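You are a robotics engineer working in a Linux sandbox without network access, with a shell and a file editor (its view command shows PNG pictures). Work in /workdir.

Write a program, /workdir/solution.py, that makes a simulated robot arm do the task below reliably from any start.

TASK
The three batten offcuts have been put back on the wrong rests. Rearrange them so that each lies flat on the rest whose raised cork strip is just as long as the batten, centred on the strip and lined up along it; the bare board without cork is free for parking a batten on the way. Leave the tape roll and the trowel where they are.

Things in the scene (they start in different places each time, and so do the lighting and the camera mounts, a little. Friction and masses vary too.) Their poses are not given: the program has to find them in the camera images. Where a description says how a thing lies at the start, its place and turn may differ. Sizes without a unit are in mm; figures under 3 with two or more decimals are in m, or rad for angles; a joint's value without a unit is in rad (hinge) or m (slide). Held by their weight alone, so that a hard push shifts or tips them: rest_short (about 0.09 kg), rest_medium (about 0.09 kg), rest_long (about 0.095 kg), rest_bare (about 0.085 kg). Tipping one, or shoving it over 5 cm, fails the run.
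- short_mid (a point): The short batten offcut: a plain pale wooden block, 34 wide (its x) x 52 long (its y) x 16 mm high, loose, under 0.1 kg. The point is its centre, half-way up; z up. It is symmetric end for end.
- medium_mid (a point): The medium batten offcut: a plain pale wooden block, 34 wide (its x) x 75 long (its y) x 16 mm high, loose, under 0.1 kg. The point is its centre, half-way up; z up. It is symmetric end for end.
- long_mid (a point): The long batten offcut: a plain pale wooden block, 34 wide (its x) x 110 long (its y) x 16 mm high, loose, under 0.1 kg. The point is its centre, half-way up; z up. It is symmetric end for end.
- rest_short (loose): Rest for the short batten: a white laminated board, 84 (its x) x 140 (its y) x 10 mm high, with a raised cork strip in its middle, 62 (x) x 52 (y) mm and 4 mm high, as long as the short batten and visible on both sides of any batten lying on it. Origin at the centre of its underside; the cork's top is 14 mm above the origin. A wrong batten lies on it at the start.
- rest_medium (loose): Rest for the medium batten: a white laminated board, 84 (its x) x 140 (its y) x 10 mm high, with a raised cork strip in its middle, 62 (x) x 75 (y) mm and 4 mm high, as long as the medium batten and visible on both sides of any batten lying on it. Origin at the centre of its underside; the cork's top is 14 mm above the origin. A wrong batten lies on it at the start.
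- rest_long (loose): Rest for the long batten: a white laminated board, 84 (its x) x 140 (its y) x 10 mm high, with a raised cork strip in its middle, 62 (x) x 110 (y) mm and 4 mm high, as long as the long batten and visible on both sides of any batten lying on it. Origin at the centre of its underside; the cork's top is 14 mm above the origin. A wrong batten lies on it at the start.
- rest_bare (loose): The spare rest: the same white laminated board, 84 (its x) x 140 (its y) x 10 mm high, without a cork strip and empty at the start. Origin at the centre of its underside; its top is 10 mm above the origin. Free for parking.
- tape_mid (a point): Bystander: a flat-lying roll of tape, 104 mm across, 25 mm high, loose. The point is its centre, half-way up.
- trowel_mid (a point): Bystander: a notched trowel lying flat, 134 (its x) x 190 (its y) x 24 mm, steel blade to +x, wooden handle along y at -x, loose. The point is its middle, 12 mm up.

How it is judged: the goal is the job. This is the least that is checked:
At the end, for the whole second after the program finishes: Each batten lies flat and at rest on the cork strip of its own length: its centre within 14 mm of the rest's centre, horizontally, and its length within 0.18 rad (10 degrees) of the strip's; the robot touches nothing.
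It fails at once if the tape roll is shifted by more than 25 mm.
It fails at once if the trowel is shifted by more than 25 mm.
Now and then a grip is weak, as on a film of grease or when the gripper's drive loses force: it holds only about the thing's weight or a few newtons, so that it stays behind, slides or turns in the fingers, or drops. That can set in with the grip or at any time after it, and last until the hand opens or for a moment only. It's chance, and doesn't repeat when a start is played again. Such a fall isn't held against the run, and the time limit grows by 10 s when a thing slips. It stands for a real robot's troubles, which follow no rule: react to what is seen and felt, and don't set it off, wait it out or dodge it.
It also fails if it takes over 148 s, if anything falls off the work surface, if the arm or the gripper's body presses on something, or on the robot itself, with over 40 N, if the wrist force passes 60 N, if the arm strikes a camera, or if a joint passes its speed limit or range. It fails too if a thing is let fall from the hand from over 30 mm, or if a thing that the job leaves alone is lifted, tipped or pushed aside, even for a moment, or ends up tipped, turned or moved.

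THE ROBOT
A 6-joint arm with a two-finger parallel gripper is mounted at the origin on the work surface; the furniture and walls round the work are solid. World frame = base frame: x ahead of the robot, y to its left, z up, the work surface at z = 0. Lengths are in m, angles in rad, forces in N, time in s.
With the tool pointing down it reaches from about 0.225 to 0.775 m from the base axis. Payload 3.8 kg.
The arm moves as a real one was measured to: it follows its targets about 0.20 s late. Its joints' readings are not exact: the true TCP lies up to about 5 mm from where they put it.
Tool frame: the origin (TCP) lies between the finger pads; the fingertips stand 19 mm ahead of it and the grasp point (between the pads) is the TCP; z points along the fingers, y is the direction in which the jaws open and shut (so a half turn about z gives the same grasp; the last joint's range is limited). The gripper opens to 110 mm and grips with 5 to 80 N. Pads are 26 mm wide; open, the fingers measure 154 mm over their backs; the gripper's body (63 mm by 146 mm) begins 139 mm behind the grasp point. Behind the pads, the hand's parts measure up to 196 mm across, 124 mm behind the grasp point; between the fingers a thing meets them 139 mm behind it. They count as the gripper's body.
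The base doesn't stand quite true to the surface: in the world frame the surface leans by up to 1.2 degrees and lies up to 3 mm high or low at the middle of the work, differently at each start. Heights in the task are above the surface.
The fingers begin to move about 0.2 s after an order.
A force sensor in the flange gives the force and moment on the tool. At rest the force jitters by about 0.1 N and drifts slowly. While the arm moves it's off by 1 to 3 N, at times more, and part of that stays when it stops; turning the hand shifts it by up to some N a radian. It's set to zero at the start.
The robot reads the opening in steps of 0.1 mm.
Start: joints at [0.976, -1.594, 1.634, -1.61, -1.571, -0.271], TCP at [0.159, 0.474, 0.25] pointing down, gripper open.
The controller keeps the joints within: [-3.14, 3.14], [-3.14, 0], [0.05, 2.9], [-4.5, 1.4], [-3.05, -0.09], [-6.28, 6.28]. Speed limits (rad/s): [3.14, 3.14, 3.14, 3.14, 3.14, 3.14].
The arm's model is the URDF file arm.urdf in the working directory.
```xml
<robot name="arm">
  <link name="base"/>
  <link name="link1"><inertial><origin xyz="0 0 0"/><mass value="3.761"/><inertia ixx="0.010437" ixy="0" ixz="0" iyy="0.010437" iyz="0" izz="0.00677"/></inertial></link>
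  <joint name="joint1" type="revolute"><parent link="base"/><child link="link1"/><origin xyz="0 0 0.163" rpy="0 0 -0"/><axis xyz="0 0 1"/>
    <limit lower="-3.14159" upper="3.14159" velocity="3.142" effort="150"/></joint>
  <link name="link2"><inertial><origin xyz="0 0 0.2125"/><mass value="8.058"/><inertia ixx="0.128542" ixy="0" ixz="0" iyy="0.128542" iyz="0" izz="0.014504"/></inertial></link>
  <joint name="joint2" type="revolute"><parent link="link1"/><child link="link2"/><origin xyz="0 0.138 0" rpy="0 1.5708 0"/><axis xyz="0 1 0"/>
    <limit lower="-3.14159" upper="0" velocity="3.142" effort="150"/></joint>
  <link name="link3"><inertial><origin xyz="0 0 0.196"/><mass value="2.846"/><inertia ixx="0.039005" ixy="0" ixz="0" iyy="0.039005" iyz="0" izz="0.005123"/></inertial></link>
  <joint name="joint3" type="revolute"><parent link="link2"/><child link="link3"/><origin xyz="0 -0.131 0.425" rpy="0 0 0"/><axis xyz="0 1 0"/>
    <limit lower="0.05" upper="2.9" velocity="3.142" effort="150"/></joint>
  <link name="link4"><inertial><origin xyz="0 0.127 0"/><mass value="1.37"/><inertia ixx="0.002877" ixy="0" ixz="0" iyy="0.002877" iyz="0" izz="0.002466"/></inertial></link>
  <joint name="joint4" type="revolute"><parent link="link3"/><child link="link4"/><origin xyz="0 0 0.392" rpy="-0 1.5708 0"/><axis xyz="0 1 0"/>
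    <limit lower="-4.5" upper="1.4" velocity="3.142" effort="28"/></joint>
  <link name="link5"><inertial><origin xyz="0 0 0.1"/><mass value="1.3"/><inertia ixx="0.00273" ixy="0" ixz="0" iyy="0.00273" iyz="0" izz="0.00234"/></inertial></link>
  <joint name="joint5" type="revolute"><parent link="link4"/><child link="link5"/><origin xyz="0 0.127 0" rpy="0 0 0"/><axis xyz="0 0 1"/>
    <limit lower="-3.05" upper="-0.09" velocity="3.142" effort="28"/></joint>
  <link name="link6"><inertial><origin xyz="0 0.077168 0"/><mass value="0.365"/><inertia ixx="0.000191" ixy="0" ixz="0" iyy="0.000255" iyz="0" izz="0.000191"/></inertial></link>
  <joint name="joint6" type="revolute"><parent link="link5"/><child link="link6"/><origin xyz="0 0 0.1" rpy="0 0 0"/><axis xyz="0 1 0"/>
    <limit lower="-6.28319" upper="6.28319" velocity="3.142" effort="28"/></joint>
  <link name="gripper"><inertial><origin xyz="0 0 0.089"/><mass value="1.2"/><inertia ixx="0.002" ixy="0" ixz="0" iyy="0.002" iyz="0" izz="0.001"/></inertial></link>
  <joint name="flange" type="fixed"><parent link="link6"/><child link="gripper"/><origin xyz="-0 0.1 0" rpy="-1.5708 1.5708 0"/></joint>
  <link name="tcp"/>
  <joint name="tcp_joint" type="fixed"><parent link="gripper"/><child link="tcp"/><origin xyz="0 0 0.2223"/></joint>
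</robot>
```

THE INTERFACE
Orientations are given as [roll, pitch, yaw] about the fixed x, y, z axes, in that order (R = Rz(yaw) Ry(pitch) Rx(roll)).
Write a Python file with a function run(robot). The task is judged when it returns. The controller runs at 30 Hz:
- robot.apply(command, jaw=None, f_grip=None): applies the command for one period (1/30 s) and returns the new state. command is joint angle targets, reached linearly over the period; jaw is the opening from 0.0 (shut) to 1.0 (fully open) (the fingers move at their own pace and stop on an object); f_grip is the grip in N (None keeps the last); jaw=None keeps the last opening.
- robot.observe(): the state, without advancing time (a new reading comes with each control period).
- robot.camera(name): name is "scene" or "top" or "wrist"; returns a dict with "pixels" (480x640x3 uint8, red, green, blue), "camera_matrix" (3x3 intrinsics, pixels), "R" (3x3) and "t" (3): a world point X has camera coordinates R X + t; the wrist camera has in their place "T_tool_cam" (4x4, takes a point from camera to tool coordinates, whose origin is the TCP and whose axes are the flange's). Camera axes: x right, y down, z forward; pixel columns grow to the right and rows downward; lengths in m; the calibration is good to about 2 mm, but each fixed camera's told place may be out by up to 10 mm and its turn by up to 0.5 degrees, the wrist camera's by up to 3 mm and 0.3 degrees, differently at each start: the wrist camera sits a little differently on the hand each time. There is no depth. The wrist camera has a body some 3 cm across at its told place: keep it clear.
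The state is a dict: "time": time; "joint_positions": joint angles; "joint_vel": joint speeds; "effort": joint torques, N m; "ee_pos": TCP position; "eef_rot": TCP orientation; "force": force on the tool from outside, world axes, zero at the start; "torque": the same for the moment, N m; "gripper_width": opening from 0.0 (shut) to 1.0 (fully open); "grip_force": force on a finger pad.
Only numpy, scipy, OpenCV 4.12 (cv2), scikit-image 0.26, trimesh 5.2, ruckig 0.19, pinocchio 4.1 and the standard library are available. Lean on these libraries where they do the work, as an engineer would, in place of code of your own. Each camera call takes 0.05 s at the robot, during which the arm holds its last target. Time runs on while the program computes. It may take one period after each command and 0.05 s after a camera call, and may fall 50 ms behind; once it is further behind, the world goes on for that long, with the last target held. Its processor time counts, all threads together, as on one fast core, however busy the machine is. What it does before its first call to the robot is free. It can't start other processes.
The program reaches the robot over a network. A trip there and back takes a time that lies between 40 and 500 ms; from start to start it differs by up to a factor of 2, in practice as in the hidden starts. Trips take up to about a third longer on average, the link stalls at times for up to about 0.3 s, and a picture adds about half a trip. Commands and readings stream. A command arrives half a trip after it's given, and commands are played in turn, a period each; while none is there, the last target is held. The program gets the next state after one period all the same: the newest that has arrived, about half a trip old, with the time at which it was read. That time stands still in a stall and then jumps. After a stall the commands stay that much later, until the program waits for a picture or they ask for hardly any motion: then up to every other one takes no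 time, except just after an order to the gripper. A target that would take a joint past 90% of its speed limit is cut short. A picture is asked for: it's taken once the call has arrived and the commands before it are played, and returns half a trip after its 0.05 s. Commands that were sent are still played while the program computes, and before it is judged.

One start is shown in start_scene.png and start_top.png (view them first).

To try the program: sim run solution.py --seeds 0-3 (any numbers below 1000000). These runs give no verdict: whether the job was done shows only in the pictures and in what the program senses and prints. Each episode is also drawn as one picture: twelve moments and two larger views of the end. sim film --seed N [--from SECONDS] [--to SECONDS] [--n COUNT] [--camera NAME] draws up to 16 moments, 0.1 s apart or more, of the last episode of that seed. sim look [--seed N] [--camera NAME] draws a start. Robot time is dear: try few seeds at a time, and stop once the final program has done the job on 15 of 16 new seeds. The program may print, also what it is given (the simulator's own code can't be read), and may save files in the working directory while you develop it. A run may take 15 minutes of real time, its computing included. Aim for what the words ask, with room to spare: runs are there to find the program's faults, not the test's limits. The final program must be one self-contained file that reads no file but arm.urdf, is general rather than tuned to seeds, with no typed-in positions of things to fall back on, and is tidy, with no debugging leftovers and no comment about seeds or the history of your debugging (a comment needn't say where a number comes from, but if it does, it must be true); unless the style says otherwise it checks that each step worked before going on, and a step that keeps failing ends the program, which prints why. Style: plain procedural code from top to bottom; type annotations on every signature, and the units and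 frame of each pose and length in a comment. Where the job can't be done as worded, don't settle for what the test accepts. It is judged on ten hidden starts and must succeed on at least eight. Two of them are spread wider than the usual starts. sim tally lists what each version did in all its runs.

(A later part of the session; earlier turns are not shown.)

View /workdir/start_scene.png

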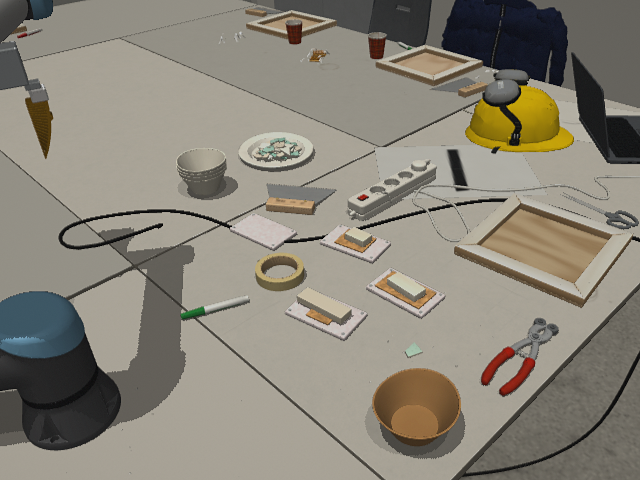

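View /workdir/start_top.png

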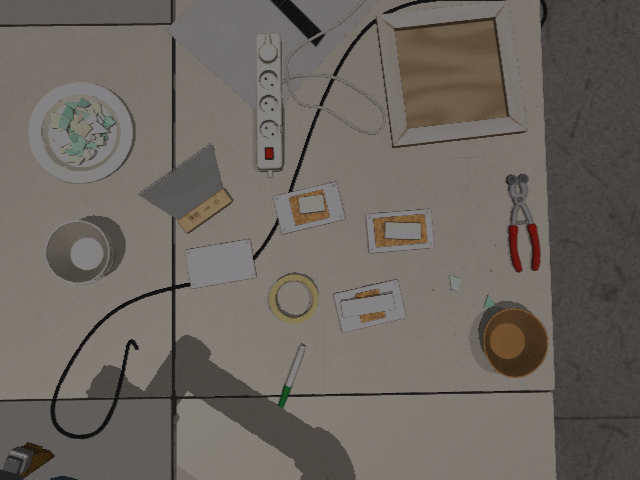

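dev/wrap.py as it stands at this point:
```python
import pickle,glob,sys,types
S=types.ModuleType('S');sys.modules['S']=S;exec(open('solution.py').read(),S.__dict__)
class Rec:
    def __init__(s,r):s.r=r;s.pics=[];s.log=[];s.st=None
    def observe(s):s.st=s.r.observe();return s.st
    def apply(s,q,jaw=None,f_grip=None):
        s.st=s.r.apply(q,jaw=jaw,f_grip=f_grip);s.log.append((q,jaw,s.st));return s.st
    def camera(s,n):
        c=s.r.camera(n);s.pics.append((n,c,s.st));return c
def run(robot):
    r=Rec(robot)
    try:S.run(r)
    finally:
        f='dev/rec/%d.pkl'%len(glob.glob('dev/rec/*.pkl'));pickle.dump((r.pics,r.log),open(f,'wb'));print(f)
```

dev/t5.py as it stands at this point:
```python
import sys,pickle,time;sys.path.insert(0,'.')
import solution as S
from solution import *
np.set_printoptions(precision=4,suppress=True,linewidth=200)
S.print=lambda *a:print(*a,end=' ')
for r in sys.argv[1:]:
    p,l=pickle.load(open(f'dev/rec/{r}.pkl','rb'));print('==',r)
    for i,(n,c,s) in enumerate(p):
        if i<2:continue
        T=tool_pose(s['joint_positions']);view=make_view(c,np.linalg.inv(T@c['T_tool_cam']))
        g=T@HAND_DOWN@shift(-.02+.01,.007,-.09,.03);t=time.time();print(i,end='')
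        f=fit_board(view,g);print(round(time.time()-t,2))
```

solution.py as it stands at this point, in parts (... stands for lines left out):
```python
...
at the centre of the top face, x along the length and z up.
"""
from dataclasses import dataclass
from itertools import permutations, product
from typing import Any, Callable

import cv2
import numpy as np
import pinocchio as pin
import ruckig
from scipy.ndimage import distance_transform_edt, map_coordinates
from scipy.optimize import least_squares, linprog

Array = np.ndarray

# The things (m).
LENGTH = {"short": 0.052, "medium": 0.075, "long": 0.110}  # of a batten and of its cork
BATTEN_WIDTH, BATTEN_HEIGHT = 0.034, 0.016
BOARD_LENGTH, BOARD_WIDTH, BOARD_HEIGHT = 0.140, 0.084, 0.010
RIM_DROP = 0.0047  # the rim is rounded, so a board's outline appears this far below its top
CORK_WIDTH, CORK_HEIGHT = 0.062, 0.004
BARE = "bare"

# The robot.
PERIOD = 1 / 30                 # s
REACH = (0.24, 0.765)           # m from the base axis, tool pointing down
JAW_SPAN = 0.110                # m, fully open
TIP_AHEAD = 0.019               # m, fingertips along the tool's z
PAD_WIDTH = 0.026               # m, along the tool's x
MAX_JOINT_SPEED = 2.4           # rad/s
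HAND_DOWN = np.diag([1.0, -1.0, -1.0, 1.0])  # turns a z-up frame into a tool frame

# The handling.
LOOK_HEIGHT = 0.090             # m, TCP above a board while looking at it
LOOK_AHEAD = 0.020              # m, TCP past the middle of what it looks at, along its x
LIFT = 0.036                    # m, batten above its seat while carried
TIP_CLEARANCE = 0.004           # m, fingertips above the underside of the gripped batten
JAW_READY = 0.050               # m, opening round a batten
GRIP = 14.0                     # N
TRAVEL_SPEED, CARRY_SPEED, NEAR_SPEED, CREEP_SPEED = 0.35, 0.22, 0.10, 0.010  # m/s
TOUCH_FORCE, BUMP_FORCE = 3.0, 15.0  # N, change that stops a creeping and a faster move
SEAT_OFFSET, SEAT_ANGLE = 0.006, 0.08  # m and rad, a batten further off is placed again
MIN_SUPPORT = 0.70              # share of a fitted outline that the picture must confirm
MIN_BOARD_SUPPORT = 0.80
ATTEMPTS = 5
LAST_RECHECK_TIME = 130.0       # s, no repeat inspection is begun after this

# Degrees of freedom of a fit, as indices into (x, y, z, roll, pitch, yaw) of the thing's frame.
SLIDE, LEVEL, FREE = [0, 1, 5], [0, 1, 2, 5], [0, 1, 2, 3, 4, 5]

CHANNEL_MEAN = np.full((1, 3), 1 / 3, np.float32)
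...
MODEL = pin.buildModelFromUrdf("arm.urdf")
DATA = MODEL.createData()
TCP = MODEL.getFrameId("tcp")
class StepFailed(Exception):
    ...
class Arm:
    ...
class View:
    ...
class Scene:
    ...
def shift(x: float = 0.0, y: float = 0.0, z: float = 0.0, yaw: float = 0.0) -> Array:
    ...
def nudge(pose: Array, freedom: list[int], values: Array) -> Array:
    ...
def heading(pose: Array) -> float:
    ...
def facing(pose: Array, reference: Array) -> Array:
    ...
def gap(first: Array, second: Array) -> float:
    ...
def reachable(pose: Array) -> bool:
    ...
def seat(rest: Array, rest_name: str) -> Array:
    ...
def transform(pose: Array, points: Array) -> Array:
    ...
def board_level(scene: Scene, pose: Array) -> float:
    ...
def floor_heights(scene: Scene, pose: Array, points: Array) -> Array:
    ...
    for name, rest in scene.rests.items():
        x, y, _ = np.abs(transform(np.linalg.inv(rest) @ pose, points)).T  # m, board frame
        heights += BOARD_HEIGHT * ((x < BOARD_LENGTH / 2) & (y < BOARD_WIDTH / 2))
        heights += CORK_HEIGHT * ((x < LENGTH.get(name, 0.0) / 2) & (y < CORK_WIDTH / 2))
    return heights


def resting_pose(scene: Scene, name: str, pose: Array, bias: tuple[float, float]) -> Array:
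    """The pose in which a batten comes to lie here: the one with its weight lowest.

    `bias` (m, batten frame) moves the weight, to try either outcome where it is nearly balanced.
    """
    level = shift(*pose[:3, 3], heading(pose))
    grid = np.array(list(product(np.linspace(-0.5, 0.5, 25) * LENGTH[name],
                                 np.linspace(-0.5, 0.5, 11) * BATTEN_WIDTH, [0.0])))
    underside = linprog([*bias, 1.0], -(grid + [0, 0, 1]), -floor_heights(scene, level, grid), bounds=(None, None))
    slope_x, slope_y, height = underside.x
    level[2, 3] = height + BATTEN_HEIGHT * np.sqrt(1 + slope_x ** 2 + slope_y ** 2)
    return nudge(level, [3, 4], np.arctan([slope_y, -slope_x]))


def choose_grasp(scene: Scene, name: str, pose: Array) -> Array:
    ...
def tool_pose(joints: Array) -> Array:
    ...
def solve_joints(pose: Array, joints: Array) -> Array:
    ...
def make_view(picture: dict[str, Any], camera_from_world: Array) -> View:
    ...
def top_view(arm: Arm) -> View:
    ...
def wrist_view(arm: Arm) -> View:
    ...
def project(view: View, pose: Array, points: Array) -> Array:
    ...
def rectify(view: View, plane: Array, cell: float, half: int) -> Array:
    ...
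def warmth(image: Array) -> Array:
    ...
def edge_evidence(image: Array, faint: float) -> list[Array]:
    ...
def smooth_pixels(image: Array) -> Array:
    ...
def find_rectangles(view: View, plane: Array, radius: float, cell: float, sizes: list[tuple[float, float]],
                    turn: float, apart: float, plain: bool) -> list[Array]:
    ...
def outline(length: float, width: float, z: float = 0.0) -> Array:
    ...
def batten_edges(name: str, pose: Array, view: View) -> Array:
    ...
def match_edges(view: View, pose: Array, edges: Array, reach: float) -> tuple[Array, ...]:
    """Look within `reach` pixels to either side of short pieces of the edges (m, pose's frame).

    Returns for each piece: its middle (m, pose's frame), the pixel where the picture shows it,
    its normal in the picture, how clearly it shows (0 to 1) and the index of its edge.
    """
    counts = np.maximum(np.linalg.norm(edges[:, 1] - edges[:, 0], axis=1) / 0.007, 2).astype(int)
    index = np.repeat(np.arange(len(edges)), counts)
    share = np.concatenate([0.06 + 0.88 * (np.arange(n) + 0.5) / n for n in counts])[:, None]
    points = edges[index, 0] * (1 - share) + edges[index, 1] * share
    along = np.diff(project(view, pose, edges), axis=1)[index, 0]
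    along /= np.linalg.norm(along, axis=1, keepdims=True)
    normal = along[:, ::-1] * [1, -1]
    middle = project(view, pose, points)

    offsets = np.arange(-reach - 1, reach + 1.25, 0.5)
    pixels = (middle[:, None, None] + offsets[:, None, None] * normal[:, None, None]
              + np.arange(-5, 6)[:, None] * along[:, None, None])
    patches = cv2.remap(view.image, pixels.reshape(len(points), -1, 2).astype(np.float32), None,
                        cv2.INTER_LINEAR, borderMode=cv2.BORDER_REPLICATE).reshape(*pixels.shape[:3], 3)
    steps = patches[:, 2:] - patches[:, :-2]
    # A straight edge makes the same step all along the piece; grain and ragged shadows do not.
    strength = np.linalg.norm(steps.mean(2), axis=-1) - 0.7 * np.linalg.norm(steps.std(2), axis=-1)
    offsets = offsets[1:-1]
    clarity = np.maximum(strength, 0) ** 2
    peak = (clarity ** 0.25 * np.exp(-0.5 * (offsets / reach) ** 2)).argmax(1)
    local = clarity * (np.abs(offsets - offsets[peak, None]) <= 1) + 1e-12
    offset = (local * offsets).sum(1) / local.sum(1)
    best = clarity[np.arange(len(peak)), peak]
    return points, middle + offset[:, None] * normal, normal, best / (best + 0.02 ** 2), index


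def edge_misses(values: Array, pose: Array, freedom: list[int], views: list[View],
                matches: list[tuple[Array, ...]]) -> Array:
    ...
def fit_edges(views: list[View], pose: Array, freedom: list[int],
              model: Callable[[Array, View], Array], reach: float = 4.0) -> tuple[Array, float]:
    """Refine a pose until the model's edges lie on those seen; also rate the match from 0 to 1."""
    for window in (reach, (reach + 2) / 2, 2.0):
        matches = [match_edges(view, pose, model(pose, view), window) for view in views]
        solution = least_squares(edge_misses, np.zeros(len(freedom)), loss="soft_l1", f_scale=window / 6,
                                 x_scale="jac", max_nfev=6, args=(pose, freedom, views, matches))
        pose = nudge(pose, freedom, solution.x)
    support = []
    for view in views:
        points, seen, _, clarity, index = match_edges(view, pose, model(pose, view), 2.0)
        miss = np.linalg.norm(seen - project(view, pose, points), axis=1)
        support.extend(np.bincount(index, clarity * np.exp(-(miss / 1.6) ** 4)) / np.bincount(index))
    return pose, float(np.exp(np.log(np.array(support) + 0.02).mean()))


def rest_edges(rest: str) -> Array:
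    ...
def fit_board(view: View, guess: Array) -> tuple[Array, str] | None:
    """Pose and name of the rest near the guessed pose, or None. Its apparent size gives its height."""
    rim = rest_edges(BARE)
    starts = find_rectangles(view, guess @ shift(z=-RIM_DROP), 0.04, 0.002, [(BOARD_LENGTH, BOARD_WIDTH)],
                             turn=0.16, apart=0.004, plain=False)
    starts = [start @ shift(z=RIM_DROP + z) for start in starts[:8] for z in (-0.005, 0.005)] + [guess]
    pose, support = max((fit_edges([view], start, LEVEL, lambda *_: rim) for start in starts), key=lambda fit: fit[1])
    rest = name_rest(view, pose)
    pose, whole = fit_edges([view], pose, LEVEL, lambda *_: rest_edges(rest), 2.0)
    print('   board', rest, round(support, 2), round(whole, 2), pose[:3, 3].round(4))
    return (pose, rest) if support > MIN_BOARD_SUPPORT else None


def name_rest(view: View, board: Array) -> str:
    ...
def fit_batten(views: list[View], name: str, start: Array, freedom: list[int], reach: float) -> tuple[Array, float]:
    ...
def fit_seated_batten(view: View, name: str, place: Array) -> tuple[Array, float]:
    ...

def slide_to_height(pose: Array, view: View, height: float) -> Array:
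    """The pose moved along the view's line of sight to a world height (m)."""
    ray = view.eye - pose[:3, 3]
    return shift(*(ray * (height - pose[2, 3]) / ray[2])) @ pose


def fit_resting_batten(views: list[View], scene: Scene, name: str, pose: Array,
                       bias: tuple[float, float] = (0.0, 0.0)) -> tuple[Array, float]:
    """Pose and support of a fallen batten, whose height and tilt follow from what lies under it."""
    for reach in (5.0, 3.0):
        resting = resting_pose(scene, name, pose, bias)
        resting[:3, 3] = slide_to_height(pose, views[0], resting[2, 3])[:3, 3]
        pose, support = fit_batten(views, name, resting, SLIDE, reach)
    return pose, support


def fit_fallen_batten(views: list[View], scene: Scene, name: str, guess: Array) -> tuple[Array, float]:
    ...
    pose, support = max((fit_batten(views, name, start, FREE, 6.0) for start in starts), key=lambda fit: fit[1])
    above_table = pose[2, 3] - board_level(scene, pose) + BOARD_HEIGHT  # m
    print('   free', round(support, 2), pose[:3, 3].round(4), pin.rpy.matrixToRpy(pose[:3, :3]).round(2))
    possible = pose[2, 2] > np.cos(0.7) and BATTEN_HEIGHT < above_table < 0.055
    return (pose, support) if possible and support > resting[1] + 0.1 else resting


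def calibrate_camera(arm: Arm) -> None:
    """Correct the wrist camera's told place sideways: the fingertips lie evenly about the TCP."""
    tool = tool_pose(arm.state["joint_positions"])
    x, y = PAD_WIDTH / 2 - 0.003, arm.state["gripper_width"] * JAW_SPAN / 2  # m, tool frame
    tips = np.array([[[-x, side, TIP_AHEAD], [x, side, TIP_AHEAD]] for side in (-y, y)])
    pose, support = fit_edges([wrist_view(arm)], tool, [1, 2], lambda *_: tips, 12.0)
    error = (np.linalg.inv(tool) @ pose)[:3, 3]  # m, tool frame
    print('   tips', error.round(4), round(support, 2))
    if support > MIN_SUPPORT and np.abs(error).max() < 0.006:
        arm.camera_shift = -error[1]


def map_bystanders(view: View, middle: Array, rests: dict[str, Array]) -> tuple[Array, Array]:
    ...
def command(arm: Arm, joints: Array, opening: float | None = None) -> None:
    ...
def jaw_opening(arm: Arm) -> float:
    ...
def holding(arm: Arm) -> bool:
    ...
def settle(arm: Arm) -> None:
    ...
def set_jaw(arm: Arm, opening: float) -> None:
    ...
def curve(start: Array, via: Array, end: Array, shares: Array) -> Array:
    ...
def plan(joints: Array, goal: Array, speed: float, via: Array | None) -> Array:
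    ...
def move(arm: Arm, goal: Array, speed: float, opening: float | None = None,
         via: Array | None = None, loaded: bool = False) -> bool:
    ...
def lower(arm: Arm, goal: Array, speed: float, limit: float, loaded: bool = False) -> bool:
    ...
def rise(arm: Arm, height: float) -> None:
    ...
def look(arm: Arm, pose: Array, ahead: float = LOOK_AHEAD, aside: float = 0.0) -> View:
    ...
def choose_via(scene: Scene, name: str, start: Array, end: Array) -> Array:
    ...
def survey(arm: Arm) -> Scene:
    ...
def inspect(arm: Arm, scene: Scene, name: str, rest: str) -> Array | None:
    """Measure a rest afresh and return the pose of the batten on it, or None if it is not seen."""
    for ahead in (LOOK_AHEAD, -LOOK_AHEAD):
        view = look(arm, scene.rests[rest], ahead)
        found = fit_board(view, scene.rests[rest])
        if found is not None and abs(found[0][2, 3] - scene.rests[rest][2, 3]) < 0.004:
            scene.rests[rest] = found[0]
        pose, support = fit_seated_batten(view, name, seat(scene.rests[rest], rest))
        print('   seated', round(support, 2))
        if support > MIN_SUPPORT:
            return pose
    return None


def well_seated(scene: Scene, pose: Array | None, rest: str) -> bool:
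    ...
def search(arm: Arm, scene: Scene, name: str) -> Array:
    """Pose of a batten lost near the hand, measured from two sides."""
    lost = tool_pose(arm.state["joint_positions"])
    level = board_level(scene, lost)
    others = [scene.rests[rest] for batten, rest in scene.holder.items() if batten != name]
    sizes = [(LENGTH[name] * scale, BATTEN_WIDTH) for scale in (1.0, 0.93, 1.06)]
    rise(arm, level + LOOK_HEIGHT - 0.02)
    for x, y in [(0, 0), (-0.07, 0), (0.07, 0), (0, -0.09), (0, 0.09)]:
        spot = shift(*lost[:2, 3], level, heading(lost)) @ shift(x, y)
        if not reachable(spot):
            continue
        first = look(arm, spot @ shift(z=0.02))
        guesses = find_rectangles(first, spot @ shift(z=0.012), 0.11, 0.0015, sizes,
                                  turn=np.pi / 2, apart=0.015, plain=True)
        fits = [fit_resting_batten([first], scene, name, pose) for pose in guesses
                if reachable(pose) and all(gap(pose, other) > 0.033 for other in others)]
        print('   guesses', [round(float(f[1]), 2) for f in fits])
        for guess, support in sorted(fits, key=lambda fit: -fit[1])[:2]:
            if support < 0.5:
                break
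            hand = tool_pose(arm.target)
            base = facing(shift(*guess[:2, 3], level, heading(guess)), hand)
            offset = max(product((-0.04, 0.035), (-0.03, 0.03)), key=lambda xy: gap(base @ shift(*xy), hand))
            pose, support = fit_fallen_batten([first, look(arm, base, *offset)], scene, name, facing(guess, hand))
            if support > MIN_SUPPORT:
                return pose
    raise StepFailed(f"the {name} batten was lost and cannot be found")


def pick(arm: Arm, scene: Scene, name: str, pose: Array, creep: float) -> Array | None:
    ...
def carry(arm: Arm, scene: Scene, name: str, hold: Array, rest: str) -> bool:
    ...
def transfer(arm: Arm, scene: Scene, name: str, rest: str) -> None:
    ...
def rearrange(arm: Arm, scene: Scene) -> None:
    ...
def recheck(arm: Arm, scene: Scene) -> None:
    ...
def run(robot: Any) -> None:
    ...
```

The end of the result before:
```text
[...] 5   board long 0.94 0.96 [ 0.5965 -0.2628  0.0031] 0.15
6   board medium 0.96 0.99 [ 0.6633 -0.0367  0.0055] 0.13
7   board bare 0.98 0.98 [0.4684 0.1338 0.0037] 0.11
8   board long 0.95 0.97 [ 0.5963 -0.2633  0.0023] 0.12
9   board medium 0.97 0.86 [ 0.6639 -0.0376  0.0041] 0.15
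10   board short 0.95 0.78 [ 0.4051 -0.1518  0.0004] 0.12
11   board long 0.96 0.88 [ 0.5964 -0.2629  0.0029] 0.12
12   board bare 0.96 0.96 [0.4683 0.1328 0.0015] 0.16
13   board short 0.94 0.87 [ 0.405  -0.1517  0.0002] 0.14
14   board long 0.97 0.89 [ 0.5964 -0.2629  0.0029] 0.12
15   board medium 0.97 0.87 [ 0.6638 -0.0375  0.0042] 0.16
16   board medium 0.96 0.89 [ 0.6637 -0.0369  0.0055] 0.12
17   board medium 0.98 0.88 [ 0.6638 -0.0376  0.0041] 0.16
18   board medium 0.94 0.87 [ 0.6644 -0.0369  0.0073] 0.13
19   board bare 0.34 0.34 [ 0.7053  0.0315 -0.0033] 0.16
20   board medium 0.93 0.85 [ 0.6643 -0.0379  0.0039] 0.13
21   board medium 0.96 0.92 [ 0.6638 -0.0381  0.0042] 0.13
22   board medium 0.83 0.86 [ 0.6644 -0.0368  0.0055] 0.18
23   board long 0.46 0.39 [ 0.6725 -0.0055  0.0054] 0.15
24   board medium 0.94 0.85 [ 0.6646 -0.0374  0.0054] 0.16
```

```bash
cd /workdir; python - <<'E'
s=open('solution.py').read()
def R(a,b):
    global s
    assert s.count(a)==1,a
    s=s.replace(a,b)
R('''        if found is not None and abs(found[0][2, 3] - scene.rests[rest][2, 3]) < 0.004:
            scene.rests[rest] = found[0]
''','''        if found is not None and found[1] == rest:
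            scene.rests[rest] = slide_to_height(found[0], view, scene.rests[rest][2, 3])
''')
open('solution.py','w').write(s)
w=open('dev/wrap.py').read()
for tag,name in(('a','long'),('b','short')):
  open(f'dev/awk_{tag}.py','w').write(w.replace("try:S.run(r)","try:test(r)")+f'''
import numpy as np
def test(robot):
    st=robot.observe();arm=S.Arm(robot,np.array(st['joint_positions']),st);sc=S.survey(arm);name='{name}'
    own=sc.holder[name];bare=sc.rests['bare'];L=S.LENGTH[name]
    def free(p):
        c=sc.grid@[p[0,3],p[1,3],1];return min(sc.clearance[int(c[1]),int(c[0])],*[S.gap(p,r)-.06 for k,r in sc.rests.items() if k!='bare'])
    def best(x,y,yaw):return max((bare@S.shift(a*x,a*y,0,yaw) for a in(1,-1)),key=free)
    cases=[best(.01,.042+.2*L,1.4),best(0,.048,.05),best(0,.042+.017+.004,0),sc.rests[own]@S.shift(.02,.02,0,1.0),best(.03,.045,.6)]
    pose=S.inspect(arm,sc,name,own)
    for c in cases:
        print('CASE',c[:2,3].round(3),round(S.heading(c),2),arm.state['time'])
        hold=S.pick(arm,sc,name,pose,.024)
        if hold is None:print('MISS')
        else:
            S.rise(arm,c[2,3]+.07);g=S.facing(c,pose)@S.shift(z=.026)@hold
            S.move(arm,S.shift(z=.03)@g,.25);S.lower(arm,g,.05,8);print('held',S.holding(arm))
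        S.set_jaw(arm,.05);pose=S.search(arm,sc,name)
    hold=S.pick(arm,sc,name,pose,.024);print(S.carry(arm,sc,name,hold,'bare'));S.set_jaw(arm,.05)
    S.well_seated(sc,S.inspect(arm,sc,name,'bare'),'bare')
''')
E
sim run dev/awk_a.py --seeds 6 | grep -v '   board'; sim run dev/awk_b.py --seeds 3 | grep -v '   board'
```

```text
seed 6: ran (101.95 s, 5.12 s of it while the program computed)
  peaks (forces smoothed over 0.04 s; joint_speed as a share of its limit): {'wrist_N': 1.65, 'joint_speed': 0.45}
  printed:
       tips [ 0.     -0.0003 -0.003 ] 1.02
        {('medium', 'short'): 0.4, ('long', 'short'): 0.98, ('short', 'long'): 0.9, ('medium', 'long'): 1.02, ('short', 'medium'): 1.02, ('long', 'medium'): np.float32(0.29)}
       seated 0.97
    CASE [0.382 0.144] 0.12 13.9417
       grip 0.032 14.0
    held True
       guesses [0.97, 0.16, 0.16, 0.09, 0.15, 0.11, 0.06, 0.1, 0.22, 0.15]
       resting 0.76 [0.3784 0.1447 0.0246] [ 0.    0.12 -3.  ]
       free 0.85 [0.3787 0.145  0.0266] [-0.02  0.13 -3.  ]
    CASE [0.4   0.139] -1.23 28.4167
       grip 0.0321 14.0
    held True
       guesses [0.75, 0.2, 0.09, 0.3, 0.26, 0.28, 0.17, 0.11, 0.22, 0.07]
       resting 0.58 [0.3895 0.137  0.023 ] [-0.29 -0.    1.86]
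       free 0.78 [0.3915 0.1367 0.0273] [-0.03  0.02  1.86]
    CASE [0.386 0.135] -1.28 43.2083
       grip 0.0329 13.6
    held True
       guesses [0.96, 0.14, 0.35, 0.35, 0.14, 0.19, 0.17, 0.19, 0.15, 0.16]
       resting 0.82 [0.3877 0.1371 0.0178] [ 0.   -0.    1.82]
       free 0.77 [0.3878 0.137  0.0179] [-0.08 -0.01  1.82]
    CASE [ 0.604 -0.012] -0.68 56.525
       grip 0.0316 14.0
    held True
       guesses [0.93, 0.28, 0.19, 0.28, 0.34, 0.16, 0.4, 0.11, 0.09, 0.33]
       resting 0.88 [ 0.6054 -0.0151  0.0291] [ 0.   -0.    2.55]
    CASE [0.395 0.169] -0.68 70.975
       grip 0.0319 14.0
    held True
       guesses [0.97, 0.11, 0.24, 0.2, 0.09, 0.13, 0.15, 0.1, 0.17, 0.14]
       resting 0.86 [0.3882 0.1687 0.0262] [-0.14  0.11  2.46]
       grip 0.0321 14.0
    True
       seated 0.98
      on the bare rest: 1.3 mm and 0.7 degrees off
    dev/rec/5.pkl
seed 6 drawn, picture: /workdir/pics/film_10_6.png
1 run
seed 3: stopped at 55.90 s: the program stopped with an error, or used up its computing time (55.9 s, 4.36 s of it while the program computed)
  peaks (forces smoothed over 0.04 s; joint_speed as a share of its limit): {'wrist_N': 1.27, 'joint_speed': 0.46}
  printed:
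    Traceback (most recent call last):
      File "/workdir/dev/awk_b.py", line 12, in run
        try:test(r)
            ~~~~^^^
      File "/workdir/dev/awk_b.py", line 32, in test
        S.set_jaw(arm,.05);pose=S.search(arm,sc,name)
                                ~~~~~~~~^^^^^^^^^^^^^
      File "<string>", line 697, in search
    S.StepFailed: the short batten was lost and cannot be found
       tips [ 0.      0.0006 -0.002 ] 1.02
        {('short', 'medium'): 1.02, ('long', 'medium'): np.float32(0.59), ('medium', 'short'): 0.4, ('long', 'short'): 0.95, ('short', 'long'): 0.41, ('medium', 'long'): 1.02}
       seated 1.0
    CASE [0.417 0.144] -0.18 14.1833
       grip 0.032 14.0
    held True
       guesses [0.92, 0.12, 0.22, 0.07, 0.21, 0.15, 0.32, 0.24, 0.12, 0.23]
       resting 0.75 [0.4079 0.1424 0.0158] [-0.06  0.19  2.86]
       free 0.9 [0.4078 0.1426 0.015 ] [-0.02  0.24  2.87]
    CASE [0.421 0.134] -1.53 28.1167
       grip 0.0321 14.0
    held True
       guesses [0.44, 0.2, 0.19, 0.27, 0.18, 0.13, 0.24, 0.08, 0.15, 0.18]
       guesses [0.58, 0.36, 0.15, 0.16, 0.13, 0.2, 0.2, 0.17, 0.13, 0.17]
       resting 0.27 [0.4081 0.135  0.0094] [ 0.   -0.    1.58]
       free 0.6 [0.4094 0.133  0.0198] [-0.24  0.06  1.62]
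       guesses [0.41, 0.14, 0.19, 0.22, 0.08, 0.14, 0.12, 0.14, 0.18, 0.19]
       guesses [0.17, 0.42, 0.12, 0.2, 0.3, 0.14, 0.18, 0.17, 0.21, 0.19]
       guesses [0.62, 0.26, 0.51, 0.1, 0.22, 0.31, 0.23, 0.3, 0.31, 0.12]
       resting 0.5 [0.4086 0.1345 0.0151] [-0.29  0.01  1.57]
       free 0.65 [0.4085 0.1336 0.0124] [-0.35 -0.18  1.57]
       resting 0.28 [0.4077 0.153  0.015 ] [-0.29 -0.01  1.58]
       free 0.27 [0.4079 0.1531 0.0129] [-0.29 -0.07  1.6 ]
    dev/rec/6.pkl
seed 3 drawn, picture: /workdir/pics/film_11_3.png
1 run
```

```bash
cd /workdir; python - <<'E'
import pickle,cv2,numpy as np
I=[]
for r,ix in((5,range(7,17)),(6,range(7,16))):
    p,l=pickle.load(open(f'dev/rec/{r}.pkl','rb'))
    for i in ix:
        im=p[i][1]['pixels'][40:440,120:520,::-1].copy();cv2.putText(im,f'{r}:{i}',(5,20),0,.7,(0,0,255),2);I.append(im)
I.append(I[0]*0)
cv2.imwrite('m.png',np.vstack([np.hstack(I[i:i+4]) for i in range(0,20,4)]))
E
```

View /workdir/m.png

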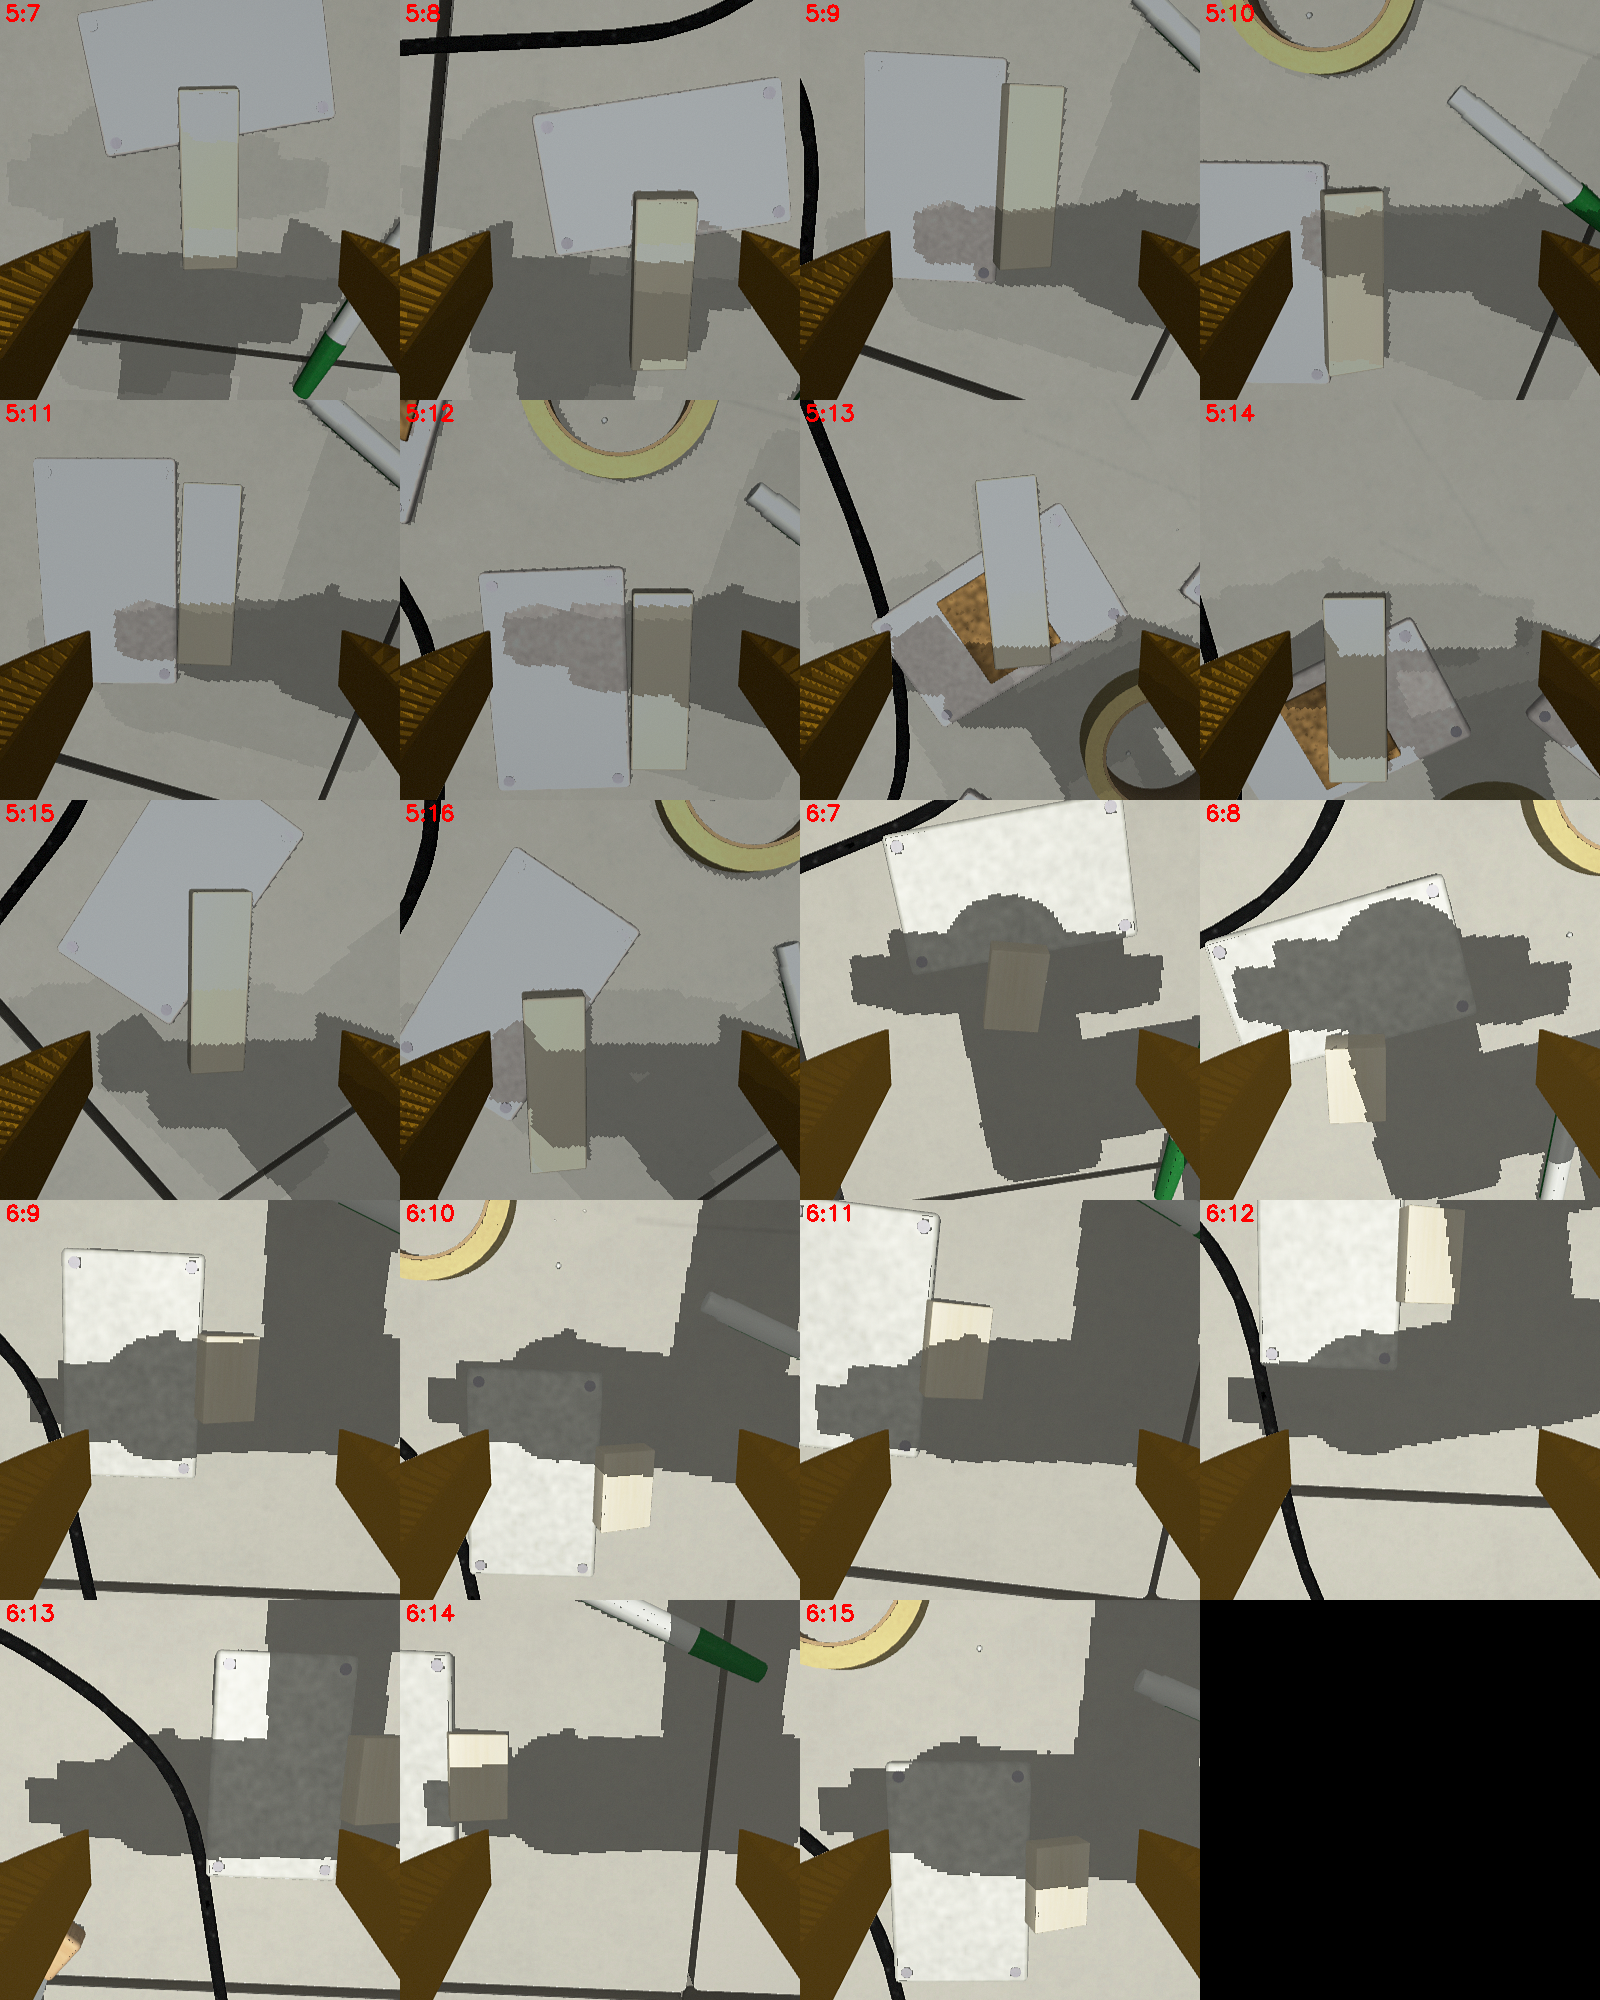

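```bash
cd /workdir; python - <<'E'
s=open('solution.py').read()
def R(a,b):
    global s
    assert s.count(a)==1,a
    s=s.replace(a,b)
def B(a,b,new):
    global s
    i=s.index(a);j=s.index(b,i);s=s[:i]+new+s[j:]
R("how clearly it shows (0 to 1) and the index of its edge.","how clearly it shows (0 to 1) and which side of the thing it is on.")
R('''    return points, middle + offset[:, None] * normal, normal, best / (best + 0.01 ** 2), index'''.replace("0.01","0.02"),
'''    _, side = np.unique(np.sign(edges[:, 1] - edges[:, 0]) @ [1, 3, 9], return_inverse=True)
    return points, middle + offset[:, None] * normal, normal, best / (best + 0.02 ** 2), side[index]''')
R("clarity, index = match_edges","clarity, side = match_edges")
R("np.bincount(index, clarity * np.exp(-(miss / 1.6) ** 4)) / np.bincount(index)","np.bincount(side, clarity * np.exp(-(miss / 1.6) ** 4)) / np.bincount(side)")
B("def resting_pose(","    level = shift(",'''def resting_pose(scene: Scene, name: str, pose: Array) -> Array:
    """The pose in which a batten comes to lie at this place and heading: with its middle lowest."""
''')
R("linprog([*bias, 1.0]","linprog([0.0, 0.0, 1.0]")
B("def fit_resting_batten(","def calibrate_camera",'''def fit_resting_batten(views: list[View], scene: Scene, name: str, guess: Array) -> tuple[Array, float]:
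    """Pose and support of a fallen batten, whose height and tilt follow from what lies under it.

    Near a board's edge a few millimetres decide how it lies, so places round the guess are tried too.
    """
    guess = slide_to_height(guess, views[0], resting_pose(scene, name, guess)[2, 3])
    starts: list[Array] = []
    for x, y in [(0, 0), (0.005, 0), (-0.005, 0), (0, 0.005), (0, -0.005)]:  # m, batten frame
        start = resting_pose(scene, name, guess @ shift(x, y))
        start[:3, 3] = slide_to_height(guess, views[0], start[2, 3])[:3, 3]
        if not any(np.allclose(start, other, atol=1e-3) for other in starts):
            starts.append(start)
    return max((fit_batten(views, name, start, SLIDE, 6.0) for start in starts), key=lambda fit: fit[1])


def fit_fallen_batten(views: list[View], scene: Scene, name: str, guess: Array) -> tuple[Array, float]:
    """Pose and support of a fallen batten seen from two sides.

    A pose on the table or the rests is preferred; a free one covers leaning on something else.
    """
    resting = fit_resting_batten(views, scene, name, guess)
    print('   resting', round(resting[1], 2), resting[0][:3, 3].round(4), pin.rpy.matrixToRpy(resting[0][:3, :3]).round(2))
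    if resting[1] > SURE_SUPPORT:
        return resting
    table = board_level(scene, guess) - BOARD_HEIGHT  # m, world height
    level = shift(*guess[:3, 3], heading(guess))
    tilts = np.array([(0, 0), (0.28, 0), (-0.28, 0), (0, 0.22), (0, -0.22)])  # roll and pitch, rad
    starts = [nudge(slide_to_height(level, views[0], table + height), [3, 4], tilt)
              for height, tilt in product((0.018, 0.025, 0.032, 0.041), tilts)]
    fits = [fit_batten(views, name, start, FREE, 6.0) for start in starts + [resting[0]]]
    possible = [(pose, support) for pose, support in fits if support > resting[1] + 0.08
                and pose[2, 2] > np.cos(0.7) and BATTEN_HEIGHT < pose[2, 3] - table < 0.055]
    for pose, support in sorted(possible, key=lambda fit: -fit[1])[:1]: print('   free', round(support, 2), pose[:3, 3].round(4), pin.rpy.matrixToRpy(pose[:3, :3]).round(2))
    return max(possible + [resting], key=lambda fit: fit[1])


''')
R("MIN_BOARD_SUPPORT = 0.80\n","SURE_SUPPORT = 0.80             # share that leaves little doubt\n")
R("support > MIN_BOARD_SUPPORT","support > SURE_SUPPORT")
R("MIN_SUPPORT = 0.70 ","MIN_SUPPORT = 0.65 ")
R("if support < 0.5:","if support < MIN_SUPPORT - 0.2:")
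open('solution.py','w').write(s)
E
cat > dev/t6.py <<'E'
import sys,pickle,time;sys.path.insert(0,'.')
import solution as S
from solution import *
np.set_printoptions(precision=4,suppress=True,linewidth=200)
ims=[]
for r,name,dy,pairs in[(5,'long',.0003,[(7,8),(9,10),(11,12),(13,14),(15,16)]),(6,'short',-.0006,[(7,8),(9,10),(11,10),(14,15),(9,15),(12,10)]),(4,'medium',-.0006,[(18,20),(22,23)]),(2,'short',-.0034,[(9,10)])]:
    p,l=pickle.load(open(f'dev/rec/{r}.pkl','rb'));print('==',r)
    Ts=[tool_pose(s['joint_positions']) for n,c,s in p]
    V=[None]+[make_view(c,np.linalg.inv(T@shift(y=dy)@c['T_tool_cam'])) for T,(n,c,s) in list(zip(Ts,p))[1:]]
    S.print=lambda *a:None
    rests={f[1]:f[0] for f in[fit_board(V[i],Ts[i]@HAND_DOWN@shift(-.02,0,-.09)) for i in range(2,6)]};sc=Scene(rests,{},None,None)
    S.print=print
    for a,b in pairs:
        t=time.time();spot=Ts[a]@HAND_DOWN@shift(-.02,0,-.11)
        G=find_rectangles(V[a],spot@shift(z=.012),.11,.0015,[(LENGTH[name]*k,.034) for k in(1,.93,1.06)],turn=np.pi/2,apart=.015,plain=True)
        F=sorted([fit_resting_batten([V[a]],sc,name,g) for g in G],key=lambda f:-f[1]);print(a,b,[round(float(f[1]),2) for f in F[:4]],round(time.time()-t,2))
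        P,s=fit_fallen_batten([V[a],V[b]],sc,name,F[0][0]);print('   ->',round(s,2),round(time.time()-t,2))
        for k in(a,b):
            im=cv2.resize(p[k][1]['pixels'][...,::-1],None,fx=2,fy=2)
            for e in project(V[k],P,batten_edges(name,P,V[k])):
                for w in np.linspace(0,1,9):cv2.circle(im,tuple(np.int32((e[0]*w+e[1]*(1-w))*2+.5).tolist()),1,(0,0,255),-1)
            c=np.int32(project(V[k],P,np.zeros(3))*2);ims.append(cv2.getRectSubPix(im,(220,420),(float(c[0]),float(c[1]))))
while len(ims)%8:ims.append(ims[0]*0)
cv2.imwrite('m.png',np.vstack([np.hstack(ims[i:i+8]) for i in range(0,len(ims),8)]))
E
python dev/t6.py
```

View /workdir/m.png

```text
== 5
7 8 [0.96, 0.22, 0.18, 0.18] 0.52
   resting 0.84 [0.3784 0.1449 0.0248] [-0.02  0.12 -3.  ]
   -> 0.84 0.58
9 10 [0.72, 0.34, 0.33, 0.3] 0.47
   resting 0.67 [0.3896 0.1365 0.0238] [-0.29 -0.    1.86]
   free 0.81 [0.3896 0.136  0.027 ] [-0.35  0.04  1.87]
   -> 0.81 0.83
11 12 [0.95, 0.43, 0.4, 0.3] 0.48
   resting 0.82 [0.3878 0.1371 0.0178] [ 0.   -0.    1.82]
   -> 0.82 0.53
13 14 [0.91, 0.46, 0.36, 0.32] 0.63
   resting 0.88 [ 0.6054 -0.0151  0.0291] [ 0.   -0.    2.55]
   -> 0.88 0.66
15 16 [0.97, 0.27, 0.25, 0.24] 0.54
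   resting 0.9 [0.3884 0.169  0.0259] [-0.13  0.1   2.46]
   -> 0.9 0.6
== 6
7 8 [0.92, 0.29, 0.25, 0.24] 0.47
   resting 0.83 [0.4078 0.1426 0.0152] [0.   0.21 2.87]
   -> 0.83 0.52
9 10 [0.9, 0.36, 0.27, 0.24] 0.31
   resting 0.7 [0.4087 0.1347 0.0152] [-0.29  0.    1.57]
   -> 0.7 0.56
11 10 [0.88, 0.31, 0.31, 0.23] 0.33
   resting 0.59 [0.4084 0.1342 0.0153] [-0.29  0.    1.57]
   -> 0.59 0.59
14 15 [0.96, 0.42, 0.36, 0.24] 0.36
   resting 0.53 [0.4086 0.134  0.0159] [-0.32 -0.    1.57]
   free 0.74 [0.4085 0.1335 0.0125] [-0.34 -0.19  1.57]
   -> 0.74 0.62
9 15 [0.9, 0.36, 0.27, 0.24] 0.32
   resting 0.67 [0.4086 0.1348 0.0152] [-0.29  0.    1.57]
   free 0.89 [0.4082 0.1355 0.0129] [-0.35 -0.01  1.57]
   -> 0.89 0.59
12 10 [0.76, 0.26, 0.25, 0.25] 0.39
   resting 0.46 [0.4079 0.1347 0.0153] [-0.29 -0.    1.57]
   free 0.55 [0.4083 0.134  0.0136] [-0.2  -0.14  1.57]
   -> 0.55 0.65
== 4
18 20 [1.01, 0.86, 0.45, 0.32] 0.41
   resting 0.88 [ 0.6636 -0.0399  0.0252] [ 0.    0.   -1.86]
   -> 0.88 0.42
22 23 [1.0, 0.65, 0.45, 0.43] 0.44
   resting 0.81 [ 0.6683 -0.0227  0.0252] [ 0.    0.   -1.86]
   -> 0.81 0.46
== 2
9 10 [1.02, 0.58, 0.53, 0.42] 0.44
   resting 0.9 [0.4667 0.1916 0.0263] [ 0.    0.   -1.65]
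   -> 0.9 0.46
```

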